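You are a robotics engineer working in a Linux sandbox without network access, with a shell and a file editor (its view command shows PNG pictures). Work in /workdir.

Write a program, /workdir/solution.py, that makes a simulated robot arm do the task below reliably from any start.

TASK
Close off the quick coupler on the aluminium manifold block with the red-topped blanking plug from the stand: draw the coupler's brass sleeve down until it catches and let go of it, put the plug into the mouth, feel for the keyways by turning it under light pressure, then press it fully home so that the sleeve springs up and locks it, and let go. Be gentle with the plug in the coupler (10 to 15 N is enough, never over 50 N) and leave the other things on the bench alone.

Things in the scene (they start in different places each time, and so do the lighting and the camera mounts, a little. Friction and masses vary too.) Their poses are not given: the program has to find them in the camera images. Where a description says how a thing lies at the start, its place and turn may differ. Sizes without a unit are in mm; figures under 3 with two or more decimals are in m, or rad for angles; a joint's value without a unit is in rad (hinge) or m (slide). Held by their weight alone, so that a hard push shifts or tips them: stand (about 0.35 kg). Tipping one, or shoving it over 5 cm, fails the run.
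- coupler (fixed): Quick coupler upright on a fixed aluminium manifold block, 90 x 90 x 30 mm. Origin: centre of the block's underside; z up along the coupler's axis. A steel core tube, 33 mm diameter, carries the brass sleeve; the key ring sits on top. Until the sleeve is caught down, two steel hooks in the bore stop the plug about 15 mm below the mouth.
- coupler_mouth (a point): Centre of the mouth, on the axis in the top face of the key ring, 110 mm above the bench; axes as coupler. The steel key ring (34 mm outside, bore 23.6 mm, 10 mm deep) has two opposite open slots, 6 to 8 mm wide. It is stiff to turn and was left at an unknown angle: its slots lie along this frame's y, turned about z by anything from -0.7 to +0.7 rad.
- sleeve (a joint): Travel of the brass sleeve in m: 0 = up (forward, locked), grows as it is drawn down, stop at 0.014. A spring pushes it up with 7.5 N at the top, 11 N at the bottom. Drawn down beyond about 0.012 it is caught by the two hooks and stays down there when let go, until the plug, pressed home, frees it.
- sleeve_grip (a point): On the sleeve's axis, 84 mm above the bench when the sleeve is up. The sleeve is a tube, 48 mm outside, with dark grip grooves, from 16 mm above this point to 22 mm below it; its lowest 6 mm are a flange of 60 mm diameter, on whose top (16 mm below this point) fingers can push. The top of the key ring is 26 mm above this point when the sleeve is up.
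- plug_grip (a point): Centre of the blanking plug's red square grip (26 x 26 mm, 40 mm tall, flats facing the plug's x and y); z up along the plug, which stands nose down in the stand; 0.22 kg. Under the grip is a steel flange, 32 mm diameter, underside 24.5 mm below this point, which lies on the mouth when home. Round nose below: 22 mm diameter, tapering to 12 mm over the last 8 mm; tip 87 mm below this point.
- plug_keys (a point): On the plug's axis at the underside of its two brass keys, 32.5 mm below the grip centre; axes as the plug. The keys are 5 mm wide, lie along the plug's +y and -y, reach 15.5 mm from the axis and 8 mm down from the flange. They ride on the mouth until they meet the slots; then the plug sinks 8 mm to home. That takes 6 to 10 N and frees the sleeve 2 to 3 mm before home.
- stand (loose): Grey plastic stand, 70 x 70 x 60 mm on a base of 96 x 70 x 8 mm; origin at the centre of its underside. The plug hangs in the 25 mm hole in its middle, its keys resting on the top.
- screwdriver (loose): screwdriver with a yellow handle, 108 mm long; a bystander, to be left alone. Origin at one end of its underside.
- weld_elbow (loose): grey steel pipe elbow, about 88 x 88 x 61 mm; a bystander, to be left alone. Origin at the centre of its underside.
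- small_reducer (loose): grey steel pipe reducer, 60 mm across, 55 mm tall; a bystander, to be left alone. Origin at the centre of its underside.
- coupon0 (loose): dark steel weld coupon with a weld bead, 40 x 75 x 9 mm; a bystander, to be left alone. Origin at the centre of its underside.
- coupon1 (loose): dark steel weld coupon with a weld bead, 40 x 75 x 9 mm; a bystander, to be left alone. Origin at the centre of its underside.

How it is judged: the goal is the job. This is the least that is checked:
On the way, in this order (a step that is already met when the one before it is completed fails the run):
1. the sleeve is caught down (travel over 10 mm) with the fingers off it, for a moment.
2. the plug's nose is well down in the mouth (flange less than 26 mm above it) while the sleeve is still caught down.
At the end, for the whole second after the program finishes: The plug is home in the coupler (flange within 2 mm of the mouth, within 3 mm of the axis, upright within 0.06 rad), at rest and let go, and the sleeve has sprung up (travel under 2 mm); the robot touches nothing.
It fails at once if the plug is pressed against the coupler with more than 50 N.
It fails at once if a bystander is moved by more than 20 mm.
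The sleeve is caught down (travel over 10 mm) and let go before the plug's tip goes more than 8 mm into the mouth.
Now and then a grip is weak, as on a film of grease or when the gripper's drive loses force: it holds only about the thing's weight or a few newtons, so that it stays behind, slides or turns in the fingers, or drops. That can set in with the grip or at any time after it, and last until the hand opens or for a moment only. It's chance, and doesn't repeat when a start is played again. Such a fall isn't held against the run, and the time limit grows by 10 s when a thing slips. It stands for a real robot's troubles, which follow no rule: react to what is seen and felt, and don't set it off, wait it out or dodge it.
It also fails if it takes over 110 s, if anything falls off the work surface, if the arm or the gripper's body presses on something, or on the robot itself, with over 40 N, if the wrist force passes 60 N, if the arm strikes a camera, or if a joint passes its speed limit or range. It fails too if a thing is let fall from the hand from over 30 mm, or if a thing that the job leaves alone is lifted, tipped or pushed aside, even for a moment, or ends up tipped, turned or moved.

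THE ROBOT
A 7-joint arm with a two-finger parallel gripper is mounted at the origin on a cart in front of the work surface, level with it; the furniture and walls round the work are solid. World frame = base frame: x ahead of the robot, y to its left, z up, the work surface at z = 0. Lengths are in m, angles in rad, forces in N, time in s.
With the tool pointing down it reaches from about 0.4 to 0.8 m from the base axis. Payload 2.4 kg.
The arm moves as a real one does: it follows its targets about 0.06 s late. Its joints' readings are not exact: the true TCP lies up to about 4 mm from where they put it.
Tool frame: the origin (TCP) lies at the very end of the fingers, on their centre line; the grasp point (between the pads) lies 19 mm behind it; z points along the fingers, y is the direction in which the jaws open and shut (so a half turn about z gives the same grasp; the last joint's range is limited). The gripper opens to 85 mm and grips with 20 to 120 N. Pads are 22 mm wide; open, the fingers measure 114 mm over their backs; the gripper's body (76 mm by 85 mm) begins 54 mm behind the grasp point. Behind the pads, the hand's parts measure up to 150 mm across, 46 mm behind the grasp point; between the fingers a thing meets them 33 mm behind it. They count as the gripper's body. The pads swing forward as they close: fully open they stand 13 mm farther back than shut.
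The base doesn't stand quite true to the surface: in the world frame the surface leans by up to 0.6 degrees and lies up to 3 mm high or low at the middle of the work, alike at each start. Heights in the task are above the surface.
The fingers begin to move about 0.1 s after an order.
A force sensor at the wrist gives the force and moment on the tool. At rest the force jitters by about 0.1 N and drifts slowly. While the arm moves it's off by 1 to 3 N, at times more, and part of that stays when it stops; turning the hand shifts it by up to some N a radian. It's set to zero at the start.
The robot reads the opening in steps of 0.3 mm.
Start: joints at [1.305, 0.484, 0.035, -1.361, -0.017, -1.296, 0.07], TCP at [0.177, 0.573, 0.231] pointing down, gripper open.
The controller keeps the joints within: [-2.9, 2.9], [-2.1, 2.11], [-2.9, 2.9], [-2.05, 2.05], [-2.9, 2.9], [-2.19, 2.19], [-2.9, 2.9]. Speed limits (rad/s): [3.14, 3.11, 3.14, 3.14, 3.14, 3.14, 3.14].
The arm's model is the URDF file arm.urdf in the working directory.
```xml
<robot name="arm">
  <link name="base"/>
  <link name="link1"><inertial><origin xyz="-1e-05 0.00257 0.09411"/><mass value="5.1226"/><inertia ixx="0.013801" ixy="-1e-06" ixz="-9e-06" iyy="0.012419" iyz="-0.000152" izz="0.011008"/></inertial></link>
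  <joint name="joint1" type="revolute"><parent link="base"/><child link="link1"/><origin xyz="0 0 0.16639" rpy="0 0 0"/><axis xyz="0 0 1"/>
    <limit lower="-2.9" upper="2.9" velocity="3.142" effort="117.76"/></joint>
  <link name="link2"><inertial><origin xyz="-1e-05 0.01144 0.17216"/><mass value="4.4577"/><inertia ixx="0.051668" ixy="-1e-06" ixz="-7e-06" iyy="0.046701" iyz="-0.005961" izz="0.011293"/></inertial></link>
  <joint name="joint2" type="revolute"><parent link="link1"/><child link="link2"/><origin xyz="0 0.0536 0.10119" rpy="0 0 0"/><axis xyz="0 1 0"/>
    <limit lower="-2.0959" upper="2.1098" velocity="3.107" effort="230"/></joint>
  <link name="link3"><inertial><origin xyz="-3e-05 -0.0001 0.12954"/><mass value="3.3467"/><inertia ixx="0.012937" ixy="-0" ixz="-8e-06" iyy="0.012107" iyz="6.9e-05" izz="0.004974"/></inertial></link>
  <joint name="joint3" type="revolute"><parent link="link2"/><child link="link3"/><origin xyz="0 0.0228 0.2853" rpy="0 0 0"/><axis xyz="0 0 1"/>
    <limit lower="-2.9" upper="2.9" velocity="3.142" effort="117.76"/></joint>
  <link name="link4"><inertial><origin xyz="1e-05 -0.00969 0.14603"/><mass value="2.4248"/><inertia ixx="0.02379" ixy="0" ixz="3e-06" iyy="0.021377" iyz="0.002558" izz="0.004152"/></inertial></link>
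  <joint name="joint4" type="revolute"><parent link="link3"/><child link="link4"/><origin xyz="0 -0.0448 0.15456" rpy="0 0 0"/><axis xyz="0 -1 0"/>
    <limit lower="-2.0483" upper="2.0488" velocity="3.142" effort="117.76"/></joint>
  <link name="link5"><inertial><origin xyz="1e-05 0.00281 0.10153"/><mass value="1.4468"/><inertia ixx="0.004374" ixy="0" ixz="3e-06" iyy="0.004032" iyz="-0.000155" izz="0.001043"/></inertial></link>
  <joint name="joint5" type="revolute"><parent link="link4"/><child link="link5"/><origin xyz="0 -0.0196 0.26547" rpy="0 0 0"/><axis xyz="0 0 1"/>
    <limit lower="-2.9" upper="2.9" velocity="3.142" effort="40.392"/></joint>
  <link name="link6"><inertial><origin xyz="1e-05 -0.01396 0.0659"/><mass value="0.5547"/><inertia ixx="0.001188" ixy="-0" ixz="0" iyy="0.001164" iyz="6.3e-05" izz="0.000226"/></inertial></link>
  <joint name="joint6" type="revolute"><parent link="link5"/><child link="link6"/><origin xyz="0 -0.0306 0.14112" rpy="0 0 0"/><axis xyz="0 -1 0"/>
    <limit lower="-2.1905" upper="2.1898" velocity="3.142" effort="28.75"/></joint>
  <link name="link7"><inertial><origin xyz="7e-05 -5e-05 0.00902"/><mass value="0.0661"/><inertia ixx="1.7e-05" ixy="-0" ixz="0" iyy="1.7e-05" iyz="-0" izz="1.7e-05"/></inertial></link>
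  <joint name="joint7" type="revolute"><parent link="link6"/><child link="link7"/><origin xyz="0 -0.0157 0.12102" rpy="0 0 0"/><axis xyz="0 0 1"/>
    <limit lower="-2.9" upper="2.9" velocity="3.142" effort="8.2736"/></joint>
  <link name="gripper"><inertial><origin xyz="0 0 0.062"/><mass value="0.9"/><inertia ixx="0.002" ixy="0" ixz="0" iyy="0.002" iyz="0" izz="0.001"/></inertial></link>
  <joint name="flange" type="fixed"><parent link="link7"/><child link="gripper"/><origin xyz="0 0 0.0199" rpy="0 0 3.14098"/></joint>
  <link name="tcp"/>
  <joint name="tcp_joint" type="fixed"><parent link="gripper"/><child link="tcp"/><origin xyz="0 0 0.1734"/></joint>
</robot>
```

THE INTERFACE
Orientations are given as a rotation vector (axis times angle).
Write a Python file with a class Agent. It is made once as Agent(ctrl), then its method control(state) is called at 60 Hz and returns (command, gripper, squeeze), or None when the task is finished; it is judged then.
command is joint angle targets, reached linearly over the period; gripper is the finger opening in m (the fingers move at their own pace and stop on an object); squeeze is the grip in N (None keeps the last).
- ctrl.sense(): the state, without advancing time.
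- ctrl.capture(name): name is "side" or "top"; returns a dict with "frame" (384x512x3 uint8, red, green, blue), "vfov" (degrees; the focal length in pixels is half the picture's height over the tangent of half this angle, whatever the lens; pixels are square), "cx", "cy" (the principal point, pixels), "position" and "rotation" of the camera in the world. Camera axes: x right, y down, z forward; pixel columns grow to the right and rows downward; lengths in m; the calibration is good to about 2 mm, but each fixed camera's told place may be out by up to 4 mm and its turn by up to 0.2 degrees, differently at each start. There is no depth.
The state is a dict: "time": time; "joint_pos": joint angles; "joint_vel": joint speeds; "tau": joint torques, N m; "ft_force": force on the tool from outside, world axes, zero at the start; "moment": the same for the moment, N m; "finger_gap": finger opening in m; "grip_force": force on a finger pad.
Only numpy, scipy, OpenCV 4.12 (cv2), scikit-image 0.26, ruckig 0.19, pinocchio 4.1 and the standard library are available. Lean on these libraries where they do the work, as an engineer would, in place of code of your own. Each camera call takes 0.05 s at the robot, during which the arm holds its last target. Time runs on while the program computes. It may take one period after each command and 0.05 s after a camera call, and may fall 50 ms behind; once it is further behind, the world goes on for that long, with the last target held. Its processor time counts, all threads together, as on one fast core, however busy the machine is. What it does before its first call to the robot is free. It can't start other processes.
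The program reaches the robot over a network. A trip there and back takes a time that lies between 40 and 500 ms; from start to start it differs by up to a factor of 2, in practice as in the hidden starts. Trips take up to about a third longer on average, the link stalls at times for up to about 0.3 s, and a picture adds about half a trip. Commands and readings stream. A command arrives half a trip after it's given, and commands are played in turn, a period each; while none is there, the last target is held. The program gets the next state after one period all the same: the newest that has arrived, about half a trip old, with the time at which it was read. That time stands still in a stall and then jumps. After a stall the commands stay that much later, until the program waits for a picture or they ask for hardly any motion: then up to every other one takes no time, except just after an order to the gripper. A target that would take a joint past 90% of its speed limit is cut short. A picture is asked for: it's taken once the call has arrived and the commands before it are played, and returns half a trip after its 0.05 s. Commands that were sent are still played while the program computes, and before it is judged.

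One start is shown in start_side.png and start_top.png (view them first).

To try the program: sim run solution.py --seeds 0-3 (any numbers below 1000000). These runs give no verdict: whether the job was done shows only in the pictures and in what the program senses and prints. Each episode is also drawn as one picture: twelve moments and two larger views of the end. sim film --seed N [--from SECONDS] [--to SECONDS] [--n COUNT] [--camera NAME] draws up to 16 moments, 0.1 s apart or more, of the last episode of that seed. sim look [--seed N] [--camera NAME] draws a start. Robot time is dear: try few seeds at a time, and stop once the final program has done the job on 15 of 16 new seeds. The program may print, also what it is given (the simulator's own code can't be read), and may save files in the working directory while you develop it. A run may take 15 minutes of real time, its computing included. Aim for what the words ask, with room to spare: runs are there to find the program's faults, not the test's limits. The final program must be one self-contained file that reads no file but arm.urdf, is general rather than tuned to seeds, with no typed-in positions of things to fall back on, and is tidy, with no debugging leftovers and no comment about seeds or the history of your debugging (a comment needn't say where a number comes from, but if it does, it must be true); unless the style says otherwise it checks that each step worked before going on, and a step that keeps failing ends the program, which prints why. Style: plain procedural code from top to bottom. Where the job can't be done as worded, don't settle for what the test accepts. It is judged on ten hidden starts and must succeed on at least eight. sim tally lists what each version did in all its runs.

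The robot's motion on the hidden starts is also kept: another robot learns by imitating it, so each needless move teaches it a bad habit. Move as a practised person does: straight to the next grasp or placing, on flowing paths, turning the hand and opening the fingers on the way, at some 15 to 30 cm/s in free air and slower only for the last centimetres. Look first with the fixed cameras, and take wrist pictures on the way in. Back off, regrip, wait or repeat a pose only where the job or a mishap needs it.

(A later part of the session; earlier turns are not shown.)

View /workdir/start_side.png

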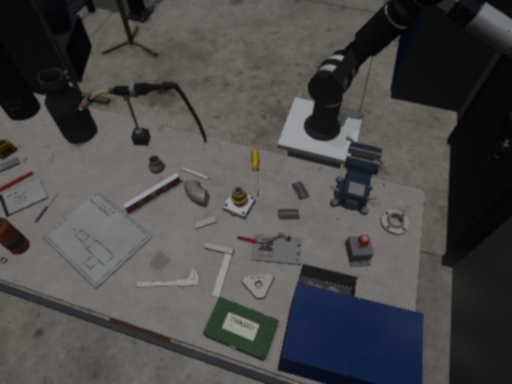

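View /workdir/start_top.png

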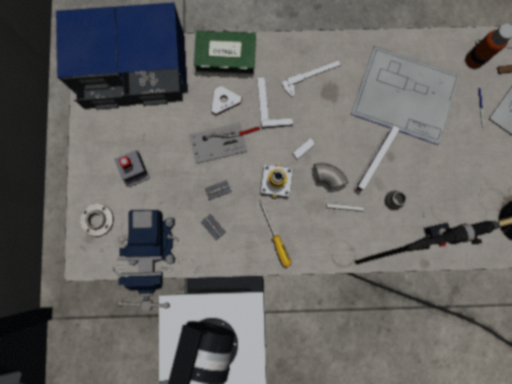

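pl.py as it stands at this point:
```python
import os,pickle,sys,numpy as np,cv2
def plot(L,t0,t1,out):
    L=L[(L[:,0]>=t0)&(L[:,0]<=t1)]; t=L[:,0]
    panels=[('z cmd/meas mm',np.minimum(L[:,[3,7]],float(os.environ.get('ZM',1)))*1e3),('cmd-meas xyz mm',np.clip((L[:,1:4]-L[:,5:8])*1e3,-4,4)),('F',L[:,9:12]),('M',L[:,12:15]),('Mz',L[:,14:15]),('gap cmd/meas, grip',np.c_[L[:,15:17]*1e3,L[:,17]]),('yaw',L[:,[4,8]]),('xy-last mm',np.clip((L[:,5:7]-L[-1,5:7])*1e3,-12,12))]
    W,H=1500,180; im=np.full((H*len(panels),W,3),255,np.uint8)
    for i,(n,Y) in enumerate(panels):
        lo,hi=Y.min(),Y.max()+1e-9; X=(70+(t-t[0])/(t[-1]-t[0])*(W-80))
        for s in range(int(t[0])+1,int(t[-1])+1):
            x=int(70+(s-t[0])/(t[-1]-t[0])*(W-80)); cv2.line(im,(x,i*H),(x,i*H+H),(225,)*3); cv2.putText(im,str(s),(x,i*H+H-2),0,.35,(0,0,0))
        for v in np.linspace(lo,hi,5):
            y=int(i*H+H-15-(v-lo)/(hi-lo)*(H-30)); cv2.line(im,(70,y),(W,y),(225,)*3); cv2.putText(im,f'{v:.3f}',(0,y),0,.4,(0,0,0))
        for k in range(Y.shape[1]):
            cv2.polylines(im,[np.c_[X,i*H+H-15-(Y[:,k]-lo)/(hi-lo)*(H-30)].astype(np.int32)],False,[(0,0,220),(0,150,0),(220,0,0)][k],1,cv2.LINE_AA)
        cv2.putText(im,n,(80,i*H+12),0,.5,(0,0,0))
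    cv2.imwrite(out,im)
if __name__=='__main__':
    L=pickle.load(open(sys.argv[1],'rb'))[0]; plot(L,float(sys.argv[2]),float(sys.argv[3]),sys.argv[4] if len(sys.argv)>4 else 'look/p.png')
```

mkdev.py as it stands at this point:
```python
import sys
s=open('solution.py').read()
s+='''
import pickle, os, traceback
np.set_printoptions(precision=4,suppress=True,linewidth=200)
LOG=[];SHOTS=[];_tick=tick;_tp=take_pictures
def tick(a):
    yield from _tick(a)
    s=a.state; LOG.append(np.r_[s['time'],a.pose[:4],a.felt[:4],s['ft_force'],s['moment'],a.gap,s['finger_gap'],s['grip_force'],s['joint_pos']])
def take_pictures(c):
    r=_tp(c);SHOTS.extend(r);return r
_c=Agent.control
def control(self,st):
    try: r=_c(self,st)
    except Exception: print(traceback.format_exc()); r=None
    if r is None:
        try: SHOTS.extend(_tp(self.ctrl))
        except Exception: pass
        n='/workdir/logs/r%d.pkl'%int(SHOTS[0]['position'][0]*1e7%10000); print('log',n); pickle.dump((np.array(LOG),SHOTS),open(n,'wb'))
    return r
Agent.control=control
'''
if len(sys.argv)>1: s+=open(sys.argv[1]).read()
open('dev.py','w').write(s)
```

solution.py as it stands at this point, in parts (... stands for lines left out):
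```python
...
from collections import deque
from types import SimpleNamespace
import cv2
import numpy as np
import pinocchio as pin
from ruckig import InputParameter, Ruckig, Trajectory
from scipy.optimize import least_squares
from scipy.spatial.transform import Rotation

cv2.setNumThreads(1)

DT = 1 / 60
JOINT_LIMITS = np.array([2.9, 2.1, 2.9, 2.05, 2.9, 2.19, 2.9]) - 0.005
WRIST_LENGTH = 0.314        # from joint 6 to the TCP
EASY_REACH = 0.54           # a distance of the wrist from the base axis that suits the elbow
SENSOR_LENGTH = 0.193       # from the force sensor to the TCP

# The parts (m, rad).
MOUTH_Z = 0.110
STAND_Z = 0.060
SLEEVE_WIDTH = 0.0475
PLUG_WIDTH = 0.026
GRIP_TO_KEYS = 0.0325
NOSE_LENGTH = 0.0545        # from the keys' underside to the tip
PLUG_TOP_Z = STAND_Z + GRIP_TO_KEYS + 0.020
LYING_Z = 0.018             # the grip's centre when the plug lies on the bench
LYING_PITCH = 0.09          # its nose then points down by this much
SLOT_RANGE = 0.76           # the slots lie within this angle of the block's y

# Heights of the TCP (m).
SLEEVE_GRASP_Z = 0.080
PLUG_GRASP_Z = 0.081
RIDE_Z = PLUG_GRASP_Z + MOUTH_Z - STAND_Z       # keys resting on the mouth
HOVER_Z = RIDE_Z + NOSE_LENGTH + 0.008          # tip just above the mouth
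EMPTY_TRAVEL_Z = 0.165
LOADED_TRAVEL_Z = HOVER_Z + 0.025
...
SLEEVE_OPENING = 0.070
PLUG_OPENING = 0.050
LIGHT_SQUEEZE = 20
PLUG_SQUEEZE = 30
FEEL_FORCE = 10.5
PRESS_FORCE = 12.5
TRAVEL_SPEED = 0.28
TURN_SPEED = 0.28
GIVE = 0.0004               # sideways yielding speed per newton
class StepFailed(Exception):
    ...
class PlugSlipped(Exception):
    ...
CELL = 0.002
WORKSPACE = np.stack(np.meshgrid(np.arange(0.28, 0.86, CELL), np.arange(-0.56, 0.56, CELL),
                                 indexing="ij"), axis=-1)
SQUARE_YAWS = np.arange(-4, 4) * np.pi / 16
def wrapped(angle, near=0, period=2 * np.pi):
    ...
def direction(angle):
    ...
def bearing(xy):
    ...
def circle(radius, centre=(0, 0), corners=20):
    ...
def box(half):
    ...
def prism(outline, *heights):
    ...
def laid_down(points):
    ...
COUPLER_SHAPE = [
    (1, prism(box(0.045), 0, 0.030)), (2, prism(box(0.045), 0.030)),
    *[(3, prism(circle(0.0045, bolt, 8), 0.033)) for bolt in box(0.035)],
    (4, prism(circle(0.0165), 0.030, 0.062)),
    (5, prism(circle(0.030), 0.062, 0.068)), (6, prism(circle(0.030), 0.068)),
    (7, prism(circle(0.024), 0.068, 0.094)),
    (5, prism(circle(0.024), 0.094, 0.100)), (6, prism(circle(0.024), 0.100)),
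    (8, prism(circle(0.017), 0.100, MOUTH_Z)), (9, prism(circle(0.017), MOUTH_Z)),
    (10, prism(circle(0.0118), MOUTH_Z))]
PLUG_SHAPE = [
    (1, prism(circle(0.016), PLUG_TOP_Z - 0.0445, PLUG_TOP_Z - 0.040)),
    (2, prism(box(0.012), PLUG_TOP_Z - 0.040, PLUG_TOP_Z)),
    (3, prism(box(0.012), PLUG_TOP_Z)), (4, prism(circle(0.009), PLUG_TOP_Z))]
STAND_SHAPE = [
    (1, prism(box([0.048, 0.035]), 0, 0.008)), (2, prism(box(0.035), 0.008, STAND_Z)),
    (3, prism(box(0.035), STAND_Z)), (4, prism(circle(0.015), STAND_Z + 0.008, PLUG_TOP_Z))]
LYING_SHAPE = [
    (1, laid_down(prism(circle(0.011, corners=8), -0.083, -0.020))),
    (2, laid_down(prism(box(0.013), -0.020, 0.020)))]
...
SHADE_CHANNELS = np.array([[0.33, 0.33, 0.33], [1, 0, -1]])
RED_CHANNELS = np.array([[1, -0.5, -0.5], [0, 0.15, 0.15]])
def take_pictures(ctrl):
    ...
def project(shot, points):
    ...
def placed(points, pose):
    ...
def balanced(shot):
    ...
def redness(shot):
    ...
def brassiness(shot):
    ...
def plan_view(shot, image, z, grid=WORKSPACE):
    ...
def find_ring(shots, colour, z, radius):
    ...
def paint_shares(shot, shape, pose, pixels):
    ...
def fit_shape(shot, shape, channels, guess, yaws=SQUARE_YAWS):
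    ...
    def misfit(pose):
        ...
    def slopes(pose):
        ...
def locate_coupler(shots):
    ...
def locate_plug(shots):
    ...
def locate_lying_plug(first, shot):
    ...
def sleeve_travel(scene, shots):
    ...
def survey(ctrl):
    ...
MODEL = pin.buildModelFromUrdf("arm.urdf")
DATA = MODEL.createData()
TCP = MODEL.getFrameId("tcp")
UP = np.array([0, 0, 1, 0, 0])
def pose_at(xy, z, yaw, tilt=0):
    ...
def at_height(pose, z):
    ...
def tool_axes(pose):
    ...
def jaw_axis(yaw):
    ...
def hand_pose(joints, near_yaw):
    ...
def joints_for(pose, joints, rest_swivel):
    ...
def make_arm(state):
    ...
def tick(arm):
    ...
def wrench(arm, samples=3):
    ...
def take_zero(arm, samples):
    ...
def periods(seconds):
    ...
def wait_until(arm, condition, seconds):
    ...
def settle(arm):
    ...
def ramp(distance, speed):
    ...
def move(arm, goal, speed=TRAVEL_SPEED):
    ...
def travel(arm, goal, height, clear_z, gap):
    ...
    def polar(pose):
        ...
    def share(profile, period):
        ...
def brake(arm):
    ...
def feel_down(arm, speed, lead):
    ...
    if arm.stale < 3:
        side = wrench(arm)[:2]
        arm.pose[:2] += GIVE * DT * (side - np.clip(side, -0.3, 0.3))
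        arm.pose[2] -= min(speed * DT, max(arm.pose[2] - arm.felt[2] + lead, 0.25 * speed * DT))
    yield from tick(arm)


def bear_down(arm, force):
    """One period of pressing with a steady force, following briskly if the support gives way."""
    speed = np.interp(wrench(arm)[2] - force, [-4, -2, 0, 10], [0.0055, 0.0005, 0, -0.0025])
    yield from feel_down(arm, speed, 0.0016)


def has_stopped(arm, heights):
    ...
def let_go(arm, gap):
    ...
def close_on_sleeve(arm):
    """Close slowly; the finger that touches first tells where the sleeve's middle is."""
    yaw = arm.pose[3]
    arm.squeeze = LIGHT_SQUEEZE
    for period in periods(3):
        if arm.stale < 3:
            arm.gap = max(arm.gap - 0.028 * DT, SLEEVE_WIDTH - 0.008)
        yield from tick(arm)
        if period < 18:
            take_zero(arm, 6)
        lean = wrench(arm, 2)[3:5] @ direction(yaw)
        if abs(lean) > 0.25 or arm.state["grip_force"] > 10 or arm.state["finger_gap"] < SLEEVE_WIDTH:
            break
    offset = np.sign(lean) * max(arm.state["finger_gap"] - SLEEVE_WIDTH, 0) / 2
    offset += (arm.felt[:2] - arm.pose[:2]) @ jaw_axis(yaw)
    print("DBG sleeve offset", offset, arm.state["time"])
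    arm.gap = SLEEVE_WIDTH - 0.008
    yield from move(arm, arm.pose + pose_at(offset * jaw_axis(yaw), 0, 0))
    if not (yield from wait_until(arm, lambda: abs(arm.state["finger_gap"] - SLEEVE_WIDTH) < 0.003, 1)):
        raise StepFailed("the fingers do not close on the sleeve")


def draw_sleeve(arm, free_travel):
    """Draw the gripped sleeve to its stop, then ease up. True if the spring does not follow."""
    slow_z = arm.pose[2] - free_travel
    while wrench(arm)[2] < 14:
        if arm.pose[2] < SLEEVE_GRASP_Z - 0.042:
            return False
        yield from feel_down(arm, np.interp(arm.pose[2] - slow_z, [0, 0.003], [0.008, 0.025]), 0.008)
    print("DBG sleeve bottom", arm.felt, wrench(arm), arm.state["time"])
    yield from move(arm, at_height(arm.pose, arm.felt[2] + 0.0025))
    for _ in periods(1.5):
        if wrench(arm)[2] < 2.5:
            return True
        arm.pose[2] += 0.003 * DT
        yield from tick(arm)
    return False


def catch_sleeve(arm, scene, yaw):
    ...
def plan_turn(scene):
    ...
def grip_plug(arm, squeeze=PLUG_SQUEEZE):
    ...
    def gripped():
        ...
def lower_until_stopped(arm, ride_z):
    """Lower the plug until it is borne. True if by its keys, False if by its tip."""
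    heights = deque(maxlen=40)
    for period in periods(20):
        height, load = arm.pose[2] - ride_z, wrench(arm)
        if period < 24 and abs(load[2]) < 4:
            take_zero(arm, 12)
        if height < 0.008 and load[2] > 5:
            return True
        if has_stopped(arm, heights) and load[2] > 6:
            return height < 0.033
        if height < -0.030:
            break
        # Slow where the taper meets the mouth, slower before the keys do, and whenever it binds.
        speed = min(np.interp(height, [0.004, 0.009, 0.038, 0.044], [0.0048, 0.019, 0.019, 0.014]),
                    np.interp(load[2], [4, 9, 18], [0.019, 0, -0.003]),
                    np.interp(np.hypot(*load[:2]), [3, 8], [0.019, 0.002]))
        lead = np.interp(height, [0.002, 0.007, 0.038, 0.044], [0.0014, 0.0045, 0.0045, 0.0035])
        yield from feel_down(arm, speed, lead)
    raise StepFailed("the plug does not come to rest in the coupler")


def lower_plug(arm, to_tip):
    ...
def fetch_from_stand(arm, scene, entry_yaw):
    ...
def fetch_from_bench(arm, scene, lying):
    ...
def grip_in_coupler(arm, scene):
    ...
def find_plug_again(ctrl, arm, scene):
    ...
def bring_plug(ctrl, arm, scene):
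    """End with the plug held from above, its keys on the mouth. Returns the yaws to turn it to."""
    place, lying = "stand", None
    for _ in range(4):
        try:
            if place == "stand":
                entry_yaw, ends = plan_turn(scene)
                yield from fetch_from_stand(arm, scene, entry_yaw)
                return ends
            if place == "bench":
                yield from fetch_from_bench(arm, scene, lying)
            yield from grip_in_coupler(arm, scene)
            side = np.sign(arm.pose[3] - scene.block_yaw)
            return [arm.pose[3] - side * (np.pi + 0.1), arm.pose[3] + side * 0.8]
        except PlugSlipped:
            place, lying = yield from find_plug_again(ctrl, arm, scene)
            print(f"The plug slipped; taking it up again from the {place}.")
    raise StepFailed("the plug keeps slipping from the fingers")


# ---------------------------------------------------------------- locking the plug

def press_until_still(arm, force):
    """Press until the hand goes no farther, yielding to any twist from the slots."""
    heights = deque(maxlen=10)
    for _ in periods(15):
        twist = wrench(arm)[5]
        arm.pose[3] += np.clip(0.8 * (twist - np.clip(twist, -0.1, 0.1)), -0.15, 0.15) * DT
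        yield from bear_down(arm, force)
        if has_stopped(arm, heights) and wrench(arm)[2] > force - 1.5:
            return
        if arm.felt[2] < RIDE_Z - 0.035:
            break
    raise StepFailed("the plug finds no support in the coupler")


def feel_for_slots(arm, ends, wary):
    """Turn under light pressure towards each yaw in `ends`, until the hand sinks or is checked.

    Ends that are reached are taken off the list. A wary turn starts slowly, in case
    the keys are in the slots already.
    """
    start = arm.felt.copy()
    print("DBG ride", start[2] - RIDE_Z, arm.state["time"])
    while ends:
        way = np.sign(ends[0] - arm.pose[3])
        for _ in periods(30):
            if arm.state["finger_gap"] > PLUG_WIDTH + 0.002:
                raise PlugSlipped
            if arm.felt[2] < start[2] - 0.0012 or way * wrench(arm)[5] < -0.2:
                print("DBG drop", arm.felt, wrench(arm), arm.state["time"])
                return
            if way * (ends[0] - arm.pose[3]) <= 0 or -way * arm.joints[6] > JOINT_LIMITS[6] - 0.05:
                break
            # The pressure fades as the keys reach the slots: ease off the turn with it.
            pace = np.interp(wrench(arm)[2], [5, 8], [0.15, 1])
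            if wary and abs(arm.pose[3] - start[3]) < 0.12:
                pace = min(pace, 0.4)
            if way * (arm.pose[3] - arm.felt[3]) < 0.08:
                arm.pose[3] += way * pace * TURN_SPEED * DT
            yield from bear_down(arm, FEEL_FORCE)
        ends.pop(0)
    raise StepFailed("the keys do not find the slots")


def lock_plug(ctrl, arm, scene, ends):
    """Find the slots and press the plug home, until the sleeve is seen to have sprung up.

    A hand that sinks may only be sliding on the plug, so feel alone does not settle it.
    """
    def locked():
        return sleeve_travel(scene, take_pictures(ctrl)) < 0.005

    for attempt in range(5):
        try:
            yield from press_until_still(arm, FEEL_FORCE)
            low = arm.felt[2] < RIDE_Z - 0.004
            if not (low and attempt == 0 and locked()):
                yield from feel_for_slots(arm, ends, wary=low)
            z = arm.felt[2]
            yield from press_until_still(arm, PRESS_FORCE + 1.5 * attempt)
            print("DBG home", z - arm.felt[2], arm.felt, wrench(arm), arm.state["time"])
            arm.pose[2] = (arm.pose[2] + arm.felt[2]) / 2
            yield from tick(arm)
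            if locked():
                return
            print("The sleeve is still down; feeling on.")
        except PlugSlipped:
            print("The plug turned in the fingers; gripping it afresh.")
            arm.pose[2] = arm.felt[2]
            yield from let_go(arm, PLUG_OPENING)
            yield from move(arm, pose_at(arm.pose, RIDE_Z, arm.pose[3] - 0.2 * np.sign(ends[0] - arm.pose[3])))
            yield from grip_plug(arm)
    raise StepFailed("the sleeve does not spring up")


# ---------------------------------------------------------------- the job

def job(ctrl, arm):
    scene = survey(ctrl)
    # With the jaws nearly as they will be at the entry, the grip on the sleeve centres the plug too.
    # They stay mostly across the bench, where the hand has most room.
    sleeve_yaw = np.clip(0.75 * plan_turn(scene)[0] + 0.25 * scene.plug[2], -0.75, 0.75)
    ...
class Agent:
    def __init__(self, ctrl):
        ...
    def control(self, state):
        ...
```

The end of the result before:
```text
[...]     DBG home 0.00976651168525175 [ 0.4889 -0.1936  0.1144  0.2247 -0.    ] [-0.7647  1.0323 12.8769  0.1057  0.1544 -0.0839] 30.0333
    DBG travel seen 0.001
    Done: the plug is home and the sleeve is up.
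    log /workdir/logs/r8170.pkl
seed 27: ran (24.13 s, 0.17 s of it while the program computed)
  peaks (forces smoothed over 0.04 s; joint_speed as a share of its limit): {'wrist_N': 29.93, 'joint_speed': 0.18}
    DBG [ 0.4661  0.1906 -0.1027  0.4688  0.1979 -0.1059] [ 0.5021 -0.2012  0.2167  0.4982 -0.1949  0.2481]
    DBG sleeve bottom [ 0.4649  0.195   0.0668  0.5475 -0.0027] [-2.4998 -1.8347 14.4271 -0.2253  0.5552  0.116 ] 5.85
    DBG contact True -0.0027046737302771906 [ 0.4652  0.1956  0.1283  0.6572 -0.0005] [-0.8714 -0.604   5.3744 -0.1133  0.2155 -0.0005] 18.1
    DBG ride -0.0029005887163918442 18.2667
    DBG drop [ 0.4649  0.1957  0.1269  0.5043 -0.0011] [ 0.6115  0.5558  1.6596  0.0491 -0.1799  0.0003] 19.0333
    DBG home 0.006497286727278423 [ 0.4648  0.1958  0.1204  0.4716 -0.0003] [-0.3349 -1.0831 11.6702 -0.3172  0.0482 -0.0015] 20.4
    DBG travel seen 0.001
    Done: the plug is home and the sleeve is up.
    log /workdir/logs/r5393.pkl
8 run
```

```bash
cd /workdir; cat > st.py <<'E'
from solution import *
import solution,pickle,sys
o=[]
for n in sys.argv[1:]:
    L,sh=pickle.load(open(f'logs/r{n}.pkl','rb')); sc=[]
    solution.print=lambda *a: sc.append(round(float(a[1]),2)) if 'score' in a[0] else 0
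    c=locate_coupler(sh[:2]);locate_plug(sh[:2])
    h=(np.abs(L[:,16]-.026)<.002)&(L[:,17]>0)
    pre=(~h)&(L[:,0]>8.9)
    print(n,sc,'plug Fz %.1f  Flat %.1f Mz %.2f  grip min %.0f'%((L[h,11]+2.2).max(),np.hypot(L[h,9],L[h,10]).max(),np.abs(L[h,14]).max(),np.sort(L[h,17])[4]),'vmax %.2f'%(np.linalg.norm(np.diff(L[:,1:4],axis=0),axis=1).max()*60))
    r=[]
    for s in (sh[1],sh[-1]):
        u,v=project(s,np.r_[c[1][:2],.09]).astype(int); r.append(cv2.resize(cv2.convertScaleAbs(s['frame'][v-26:v+24,u-19:u+19,::-1],alpha=1.5),None,fx=5,fy=5,interpolation=cv2.INTER_CUBIC))
    o.append(np.hstack(r))
while len(o)%4:o.append(0*o[0])
cv2.imwrite('look/z.png',np.vstack([np.hstack(o[i:i+4]) for i in range(0,len(o),4)]))
E
python3 st.py 4292 330 6984 6064 6101 4629 8170 5393; python3 pl.py logs/r6064.pkl 0 40; ZM=.14 python3 pl.py logs/r8170.pkl 17 40 look/p2.png
```

View /workdir/look/z.png

View /workdir/look/p.png

View /workdir/look/p2.png

```text
4292 [0.19, 0.24] plug Fz 16.7  Flat 5.6 Mz 0.06  grip min 32 vmax 0.28
330 [0.23, 0.27] plug Fz 17.0  Flat 5.8 Mz 0.05  grip min 33 vmax 0.30
6984 [0.22, 0.25] plug Fz 19.0  Flat 4.7 Mz 0.06  grip min 32 vmax 0.29
6064 [0.21, 0.3] plug Fz 19.4  Flat 6.0 Mz 0.08  grip min 33 vmax 0.29
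6101 [0.25, 0.25] plug Fz 14.6  Flat 6.1 Mz 0.09  grip min 32 vmax 0.31
4629 [0.2, 0.29] plug Fz 17.0  Flat 4.3 Mz 0.04  grip min 32 vmax 0.29
8170 [0.23, 0.25] plug Fz 16.6  Flat 3.5 Mz 0.11  grip min 30 vmax 0.29
5393 [0.24, 0.28] plug Fz 19.2  Flat 3.1 Mz 0.03  grip min 32 vmax 0.29
```

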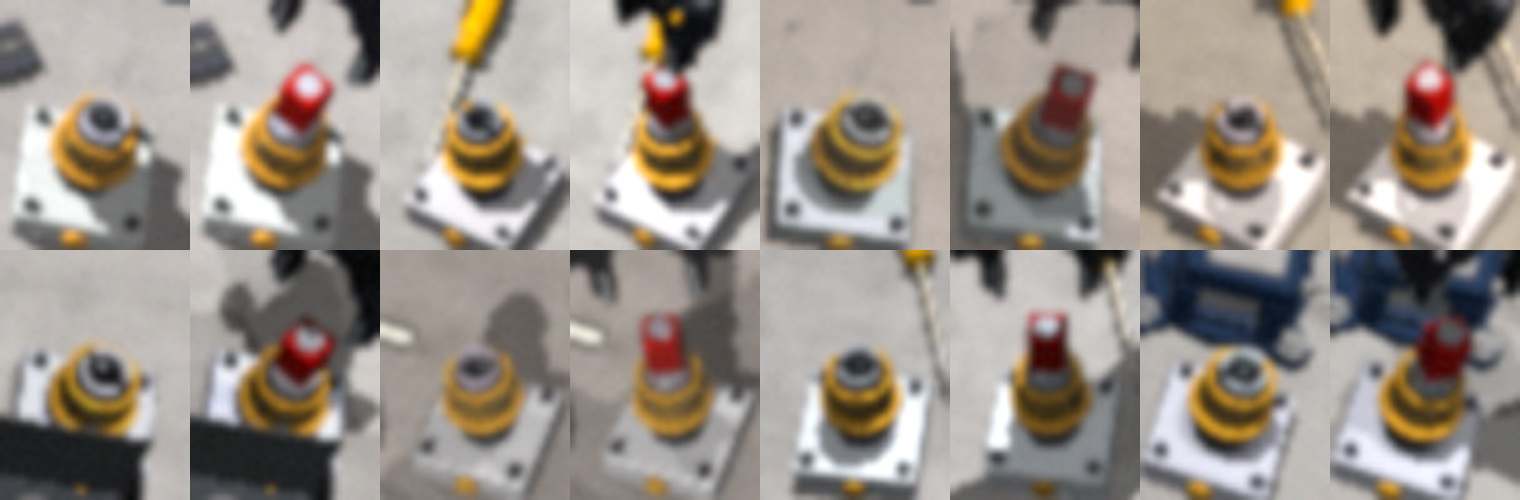

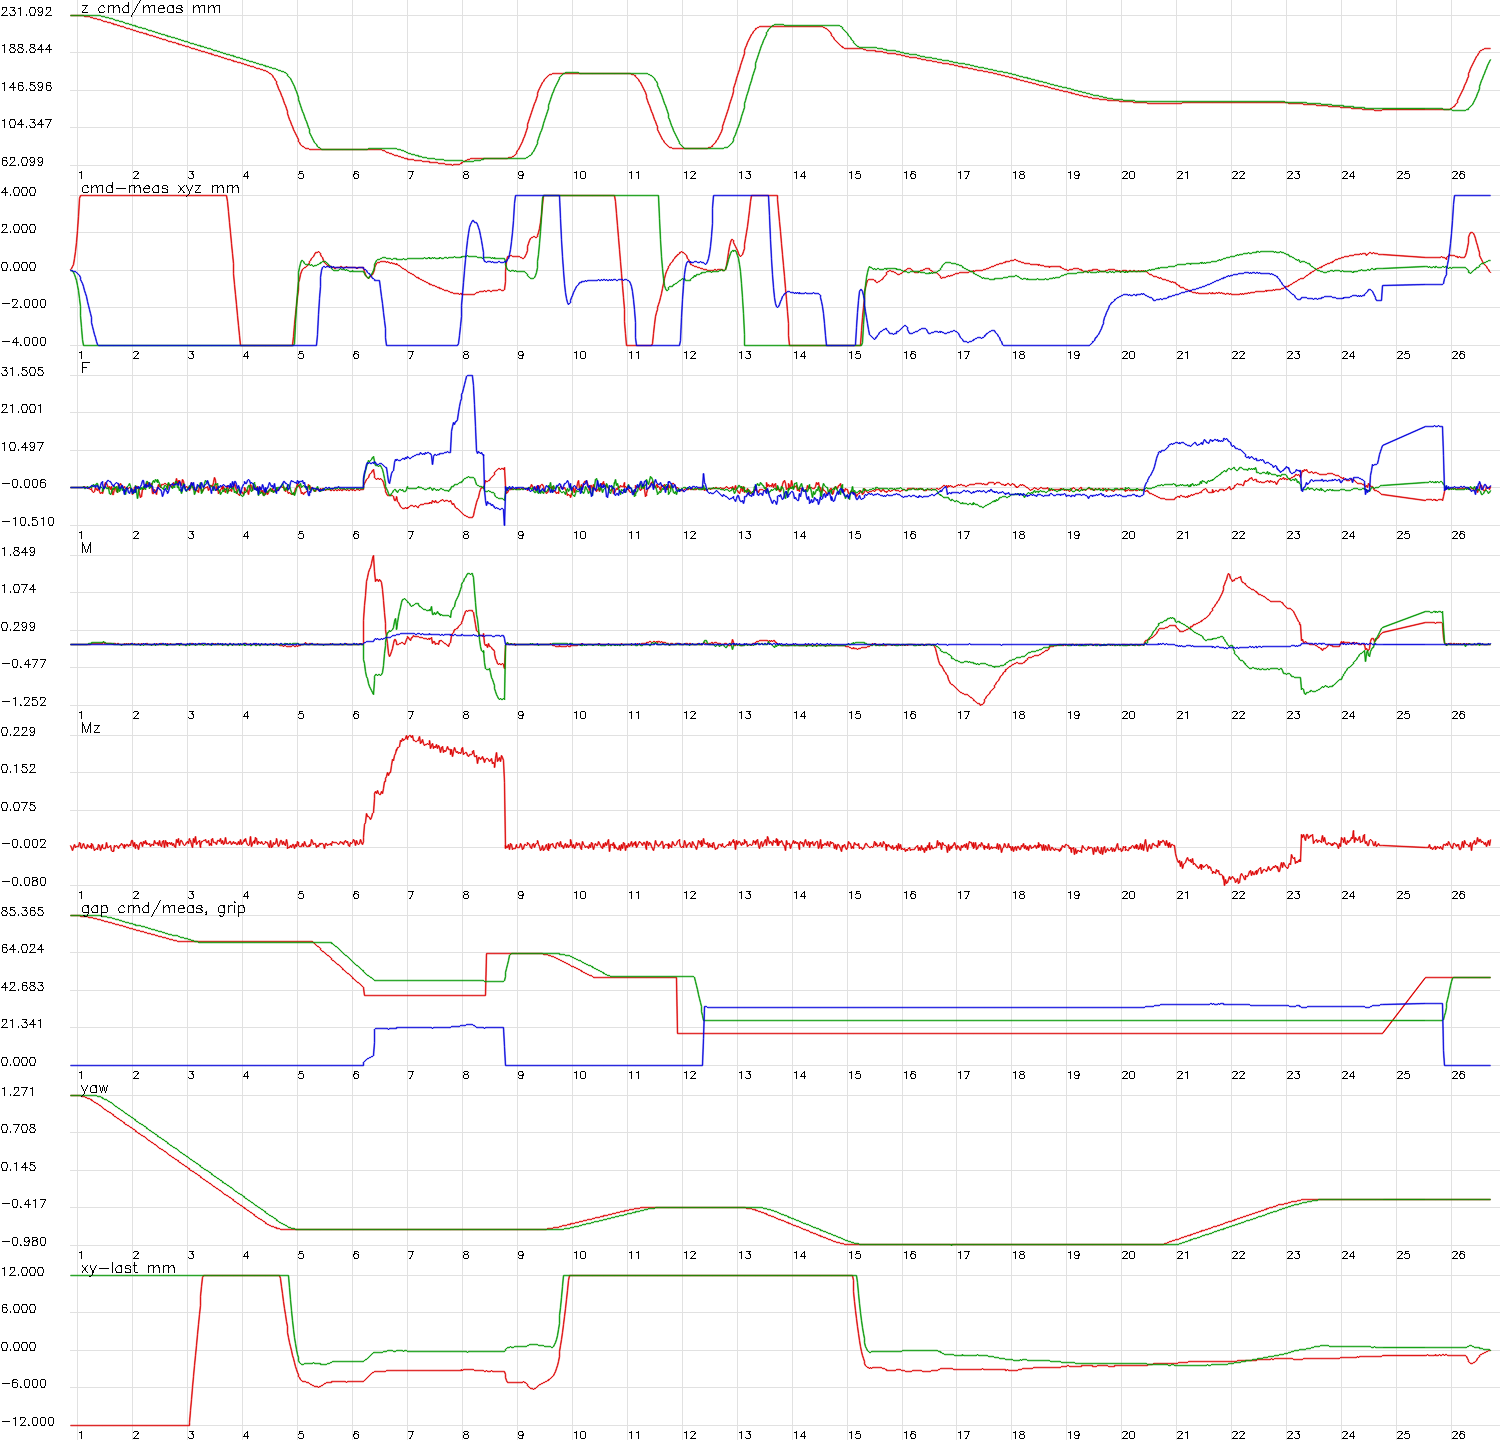

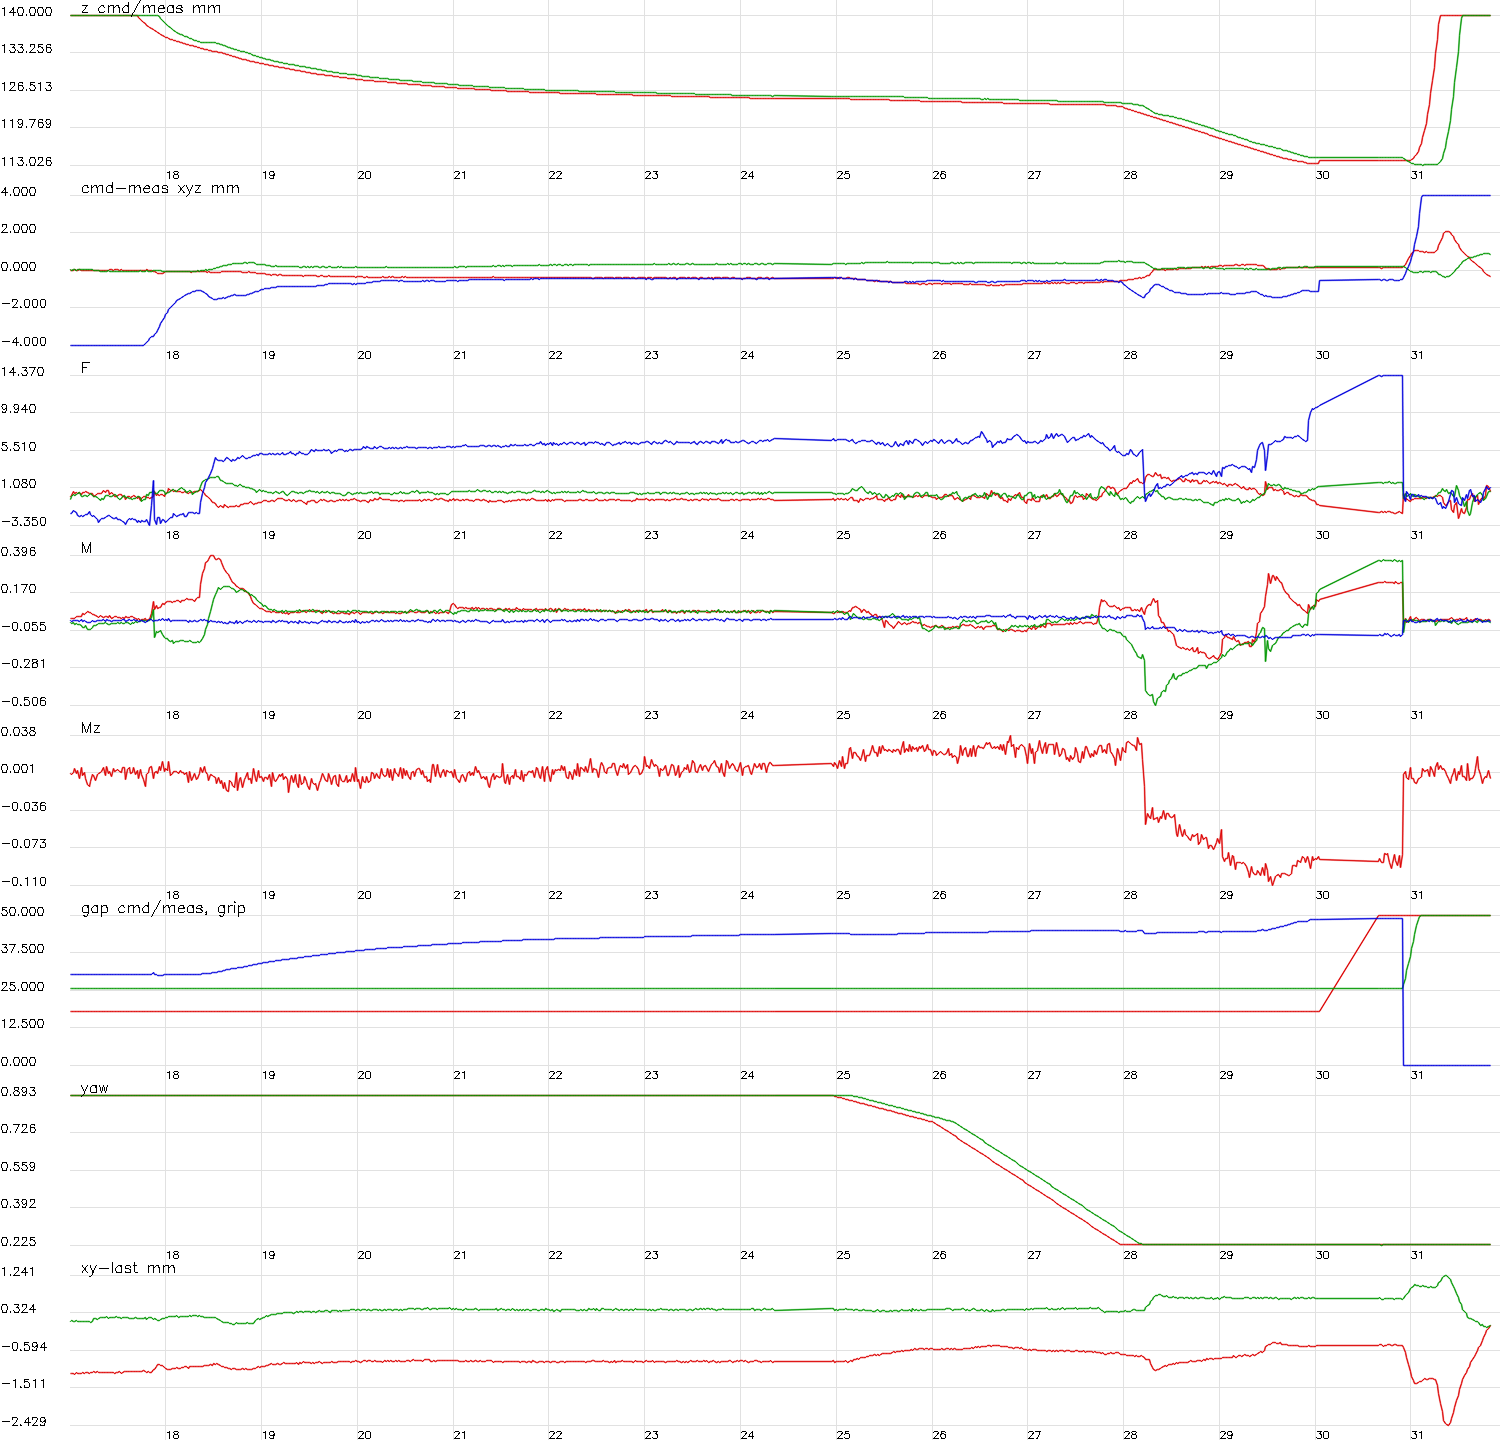

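```bash
cd /workdir; python3 - <<'E'
s=open('solution.py').read()
def sub(a,b,new):
    global s
    i=s.index(a); j=s.index(b,i); s=s[:i]+new+s[j:]
def rep(a,b):
    global s
    assert a in s,a; s=s.replace(a,b)
rep('''def bear_down(arm, force):''','''def bear_down(arm, force, top_speed=0.006):''')
rep('''[0.0055, 0.0005, 0, -0.0025])''','''[top_speed, 0.0007, 0, -0.003])''')
rep("[0.0048, 0.019, 0.019, 0.014]","[0.0042, 0.019, 0.019, 0.014]")
rep('''NOSE_LENGTH = 0.0545        # from the keys' underside to the tip
''','''NOSE_LENGTH = 0.0545        # from the keys' underside to the tip
KEY_DEPTH = 0.008           # how far the plug sinks once the keys are in the slots
''')
rep('''    offset = np.sign(lean)''','''    arm.zero = np.mean(list(arm.wrenches)[-20:-8], axis=0)
    offset = np.sign(lean)''')
sub("def press_until_still","def feel_for_slots",'''def press_until_still(arm, force, stop_z, most_slide=np.inf):
    """Press until the hand goes no farther, slowly near stop_z, yielding to any twist from the slots."""
    heights, slide = deque(maxlen=10), 0
    for _ in periods(15):
        load, last_z = wrench(arm), arm.felt[2]
        arm.pose[3] += np.clip(0.8 * (load[5] - np.clip(load[5], -0.1, 0.1)), -0.15, 0.15) * DT
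        yield from bear_down(arm, force, 0.0028 if -0.003 < arm.pose[2] - stop_z < 0 else 0.006)
        if has_stopped(arm, heights) and load[2] > force - 1.5:
            return
        slide += (last_z - arm.felt[2]) * (load[2] > 5)
        if slide > most_slide:
            raise PlugSlipped
        if arm.felt[2] < RIDE_Z - 0.035:
            break
    raise StepFailed("the plug finds no support in the coupler")


''')
rep('''    Ends that are reached are taken off the list. A wary turn starts slowly, in case
    the keys are in the slots already.
''','''    Ends that are reached are taken off the list. A wary turn starts slowly, in case
    the keys are in the slots already.
''')
sub("def lock_plug","# ---------------------------------------------------------------- the job",'''def grip_afresh(arm, ends):
    """Let go of the plug in the mouth and take it again, square and at the proper height."""
    turned = max(arm.state["finger_gap"] - PLUG_WIDTH, 0) / PAD_WIDTH
    yaw = arm.felt[3] - turned * np.sign(ends[0] - arm.pose[3])
    arm.pose[2] = arm.felt[2]
    yield from let_go(arm, PLUG_WIDTH + 0.012)
    yield from move(arm, pose_at(arm.felt, RIDE_Z, yaw))
    yield from grip_plug(arm)


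def lock_plug(ctrl, arm, scene, ends):
    """Find the slots and press the plug home, until the sleeve is seen to have sprung up.

    A hand that sinks may only be sliding on the plug, so feel alone does not settle it.
    """
    def locked():
        return sleeve_travel(scene, take_pictures(ctrl)) < 0.005

    for attempt in range(5):
        try:
            if attempt:
                yield from grip_afresh(arm, ends)
            yield from press_until_still(arm, FEEL_FORCE, arm.felt[2], np.inf if attempt else 0.003)
            ride_z = arm.felt[2]
            low = ride_z < RIDE_Z - 0.004
            if not (low and locked()):
                yield from feel_for_slots(arm, ends, wary=low or attempt > 0)
            yield from press_until_still(arm, PRESS_FORCE + attempt, ride_z - KEY_DEPTH)
            print("DBG home", ride_z - arm.felt[2], arm.felt, wrench(arm), arm.state["time"])
            arm.pose[2] = arm.felt[2]
            yield from tick(arm)
            if locked():
                return
            print("The sleeve is still down; gripping the plug afresh.")
        except PlugSlipped:
            print("The plug slips in the fingers; gripping it afresh.")
    raise StepFailed("the plug cannot be pressed home so that the sleeve springs up")


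''')
rep('''        except PlugSlipped:
            print("Giving up: the plug cannot be gripped again in the coupler.")
''','')
rep("SENSOR_LENGTH = 0.193 ","PAD_WIDTH = 0.022\nSENSOR_LENGTH = 0.193 ")
open('solution.py','w').write(s)
E
cat > fault.py <<'E'
_t2=tick; F={'n':0}
MODES={4292:'stay',330:'rim',6984:'slide',6064:'mouth',8618:'bench',3492:'bench'}
def tick(a):
    m=MODES[int(SHOTS[0]['position'][0]*1e7%10000)]; loose=None
    go={'stay':a.holding,'slide':a.holding and a.pose[2]>.215,'mouth':a.holding and a.pose[2]<.175 and F.get('top'),'bench':a.holding and a.pose[2]>.17,'rim':False}[m]
    if a.pose[2]>.21 and a.holding:F['top']=1
    if go or F['n']:
        F['n']+=1; n=F['n']
        if m=='stay' and n<30 or m=='mouth' and n<50 or m=='bench' and 25<n<40: loose=.028
        if m=='slide' and 20<n<25: loose=.0262
    if loose: g=a.gap; a.gap=loose; yield from _t2(a); a.gap=g
    else: yield from _t2(a)
_lp=lower_plug
def lower_plug(a,t):
    if MODES[int(SHOTS[0]['position'][0]*1e7%10000)]=='rim': yield from move(a,a.pose+pose_at(-.008*direction(a.pose[3]),0,0))
    yield from _lp(a,t)
E
python3 mkdev.py fault.py; sim run dev.py --seeds 20,21,22,23,13 | grep -v -e score -e drawn -e printed -e 'stand yaw' -e 'DBG mouth' -e 'sleeve offset' -e 'sleeve bottom' -e 'DBG \['
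```

```text
seed 20: ran (29.29 s, 0.15 s of it while the program computed)
  peaks (forces smoothed over 0.04 s; joint_speed as a share of its limit): {'wrist_N': 25.06, 'joint_speed': 0.22}
    DBG lost [ 0.4304 -0.05    0.1568  0.1442 -0.0004] 10.0167
    The plug slipped; taking it up again from the stand.
    DBG contact True -0.001070514735637379 [ 0.5527  0.1845  0.1299  0.7833 -0.001 ] [-0.6996 -0.3314  5.2282 -0.0737  0.0845 -0.0012] 19.3667
    DBG ride -0.0011271364645864534 19.5333
    DBG drop [ 0.552   0.1857  0.1286 -0.4949 -0.0018] [ 2.047   0.2434  1.6446  0.2208 -0.4014 -0.0373] 24.3667
    DBG home 0.007920650689039993 [ 0.552   0.1862  0.122  -0.5371  0.0003] [ 1.6086 -2.5089 11.7877 -0.4685 -0.3702 -0.0577] 25.7167
    DBG travel seen 0.001
    Done: the plug is home and the sleeve is up.
    log /workdir/logs/r4292.pkl
seed 21: ran (32.27 s, 0.16 s of it while the program computed)
  peaks (forces smoothed over 0.04 s; joint_speed as a share of its limit): {'wrist_N': 29.64, 'joint_speed': 0.22}
    DBG contact False 0.05637353251762883 [ 0.4444 -0.2217  0.1874  0.5117 -0.0017] [-2.5604  1.7355 21.4459  0.4352  0.8759 -0.0062] 16.3667
    The tip met the rim; moving it over.
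    DBG rim [-0.0092 -0.0022] [-3.0067  2.3901 23.9576]
    DBG contact True 0.00236229009729777 [ 0.453  -0.2157  0.1334  0.5116 -0.0002] [-0.6648  0.5979  5.0633  0.1324  0.1638 -0.0024] 22.7833
    DBG ride 0.0022672893212396794 22.95
    DBG drop [ 0.4528 -0.2188  0.132  -0.6167 -0.0021] [ 2.3125 -2.5692  1.3008 -0.6383 -0.4683 -0.005 ] 27.2167
    DBG home 0.007891603866443359 [ 0.4532 -0.2192  0.1254 -0.6418 -0.0004] [-1.6414  0.0344 11.4016  0.0426  0.2443  0.0025] 28.65
    DBG travel seen 0.0
    Done: the plug is home and the sleeve is up.
    log /workdir/logs/r330.pkl
seed 22: ran (25.88 s, 0.17 s of it while the program computed)
  peaks (forces smoothed over 0.04 s; joint_speed as a share of its limit): {'wrist_N': 24.7, 'joint_speed': 0.17}
    DBG contact True -0.0015960217095837281 [ 0.5496  0.199   0.1294  0.8458 -0.0003] [-1.9721 -0.7347  5.7783 -0.1888  0.3617 -0.0039] 17.325
    DBG ride -0.0016973758315368959 17.4917
    DBG drop [ 0.548   0.2001  0.1281 -0.0787 -0.0019] [ 2.6866  0.4021  1.01    0.1038 -0.602  -0.0282] 21.0917
    DBG home 0.007914720583397428 [ 0.5483  0.2005  0.1214 -0.0856  0.0002] [ 1.1474 -0.4274 11.7247 -0.1996 -0.3138 -0.0442] 22.375
    DBG travel seen 0.0
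    Done: the plug is home and the sleeve is up.
    log /workdir/logs/r6984.pkl
seed 23: ran (53.98 s, 0.18 s of it while the program computed)
  peaks (forces smoothed over 0.04 s; joint_speed as a share of its limit): {'wrist_N': 32.35, 'joint_speed': 0.15}
    DBG lost [ 0.5061 -0.1789  0.1613 -0.9799  0.0005] 18.125
    The plug slipped; taking it up again from the coupler.
    DBG lost [ 0.5062 -0.1793  0.1312 -0.98   -0.0003] 21.2583
    The plug slipped; taking it up again from the coupler.
    DBG lost [ 0.506  -0.1784  0.1313 -0.9797 -0.0007] 33.675
    The plug slipped; taking it up again from the coupler.
    DBG lost [ 0.5059 -0.1785  0.1313 -0.9797 -0.0006] 46.0833
    The plug slipped; taking it up again from the coupler.
    Giving up: the plug keeps slipping from the fingers.
    log /workdir/logs/r6064.pkl
seed 13: ran (26.5 s, 0.28 s of it while the program computed)
  peaks (forces smoothed over 0.04 s; joint_speed as a share of its limit): {'wrist_N': 22.13, 'joint_speed': 0.17}
    DBG lost [ 0.4742 -0.0359  0.1155  0.4808  0.0026] 10.225
    The plug slipped; taking it up again from the stand.
    DBG lost [ 0.5547  0.0849  0.2204  0.5982 -0.0039] 13.4583
    DBG lying [0.6198 0.1497 3.675 ]
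    The plug slipped; taking it up again from the bench.
    DBG bench [ 0.6179  0.1529  0.0396  0.534  -0.0001] [ 0.1934 -5.5012  3.2937 -0.5511  0.0037  0.0737]
    Giving up: the fallen plug lies where the fingers cannot get at it.
    log /workdir/logs/r3492.pkl
5 run
```

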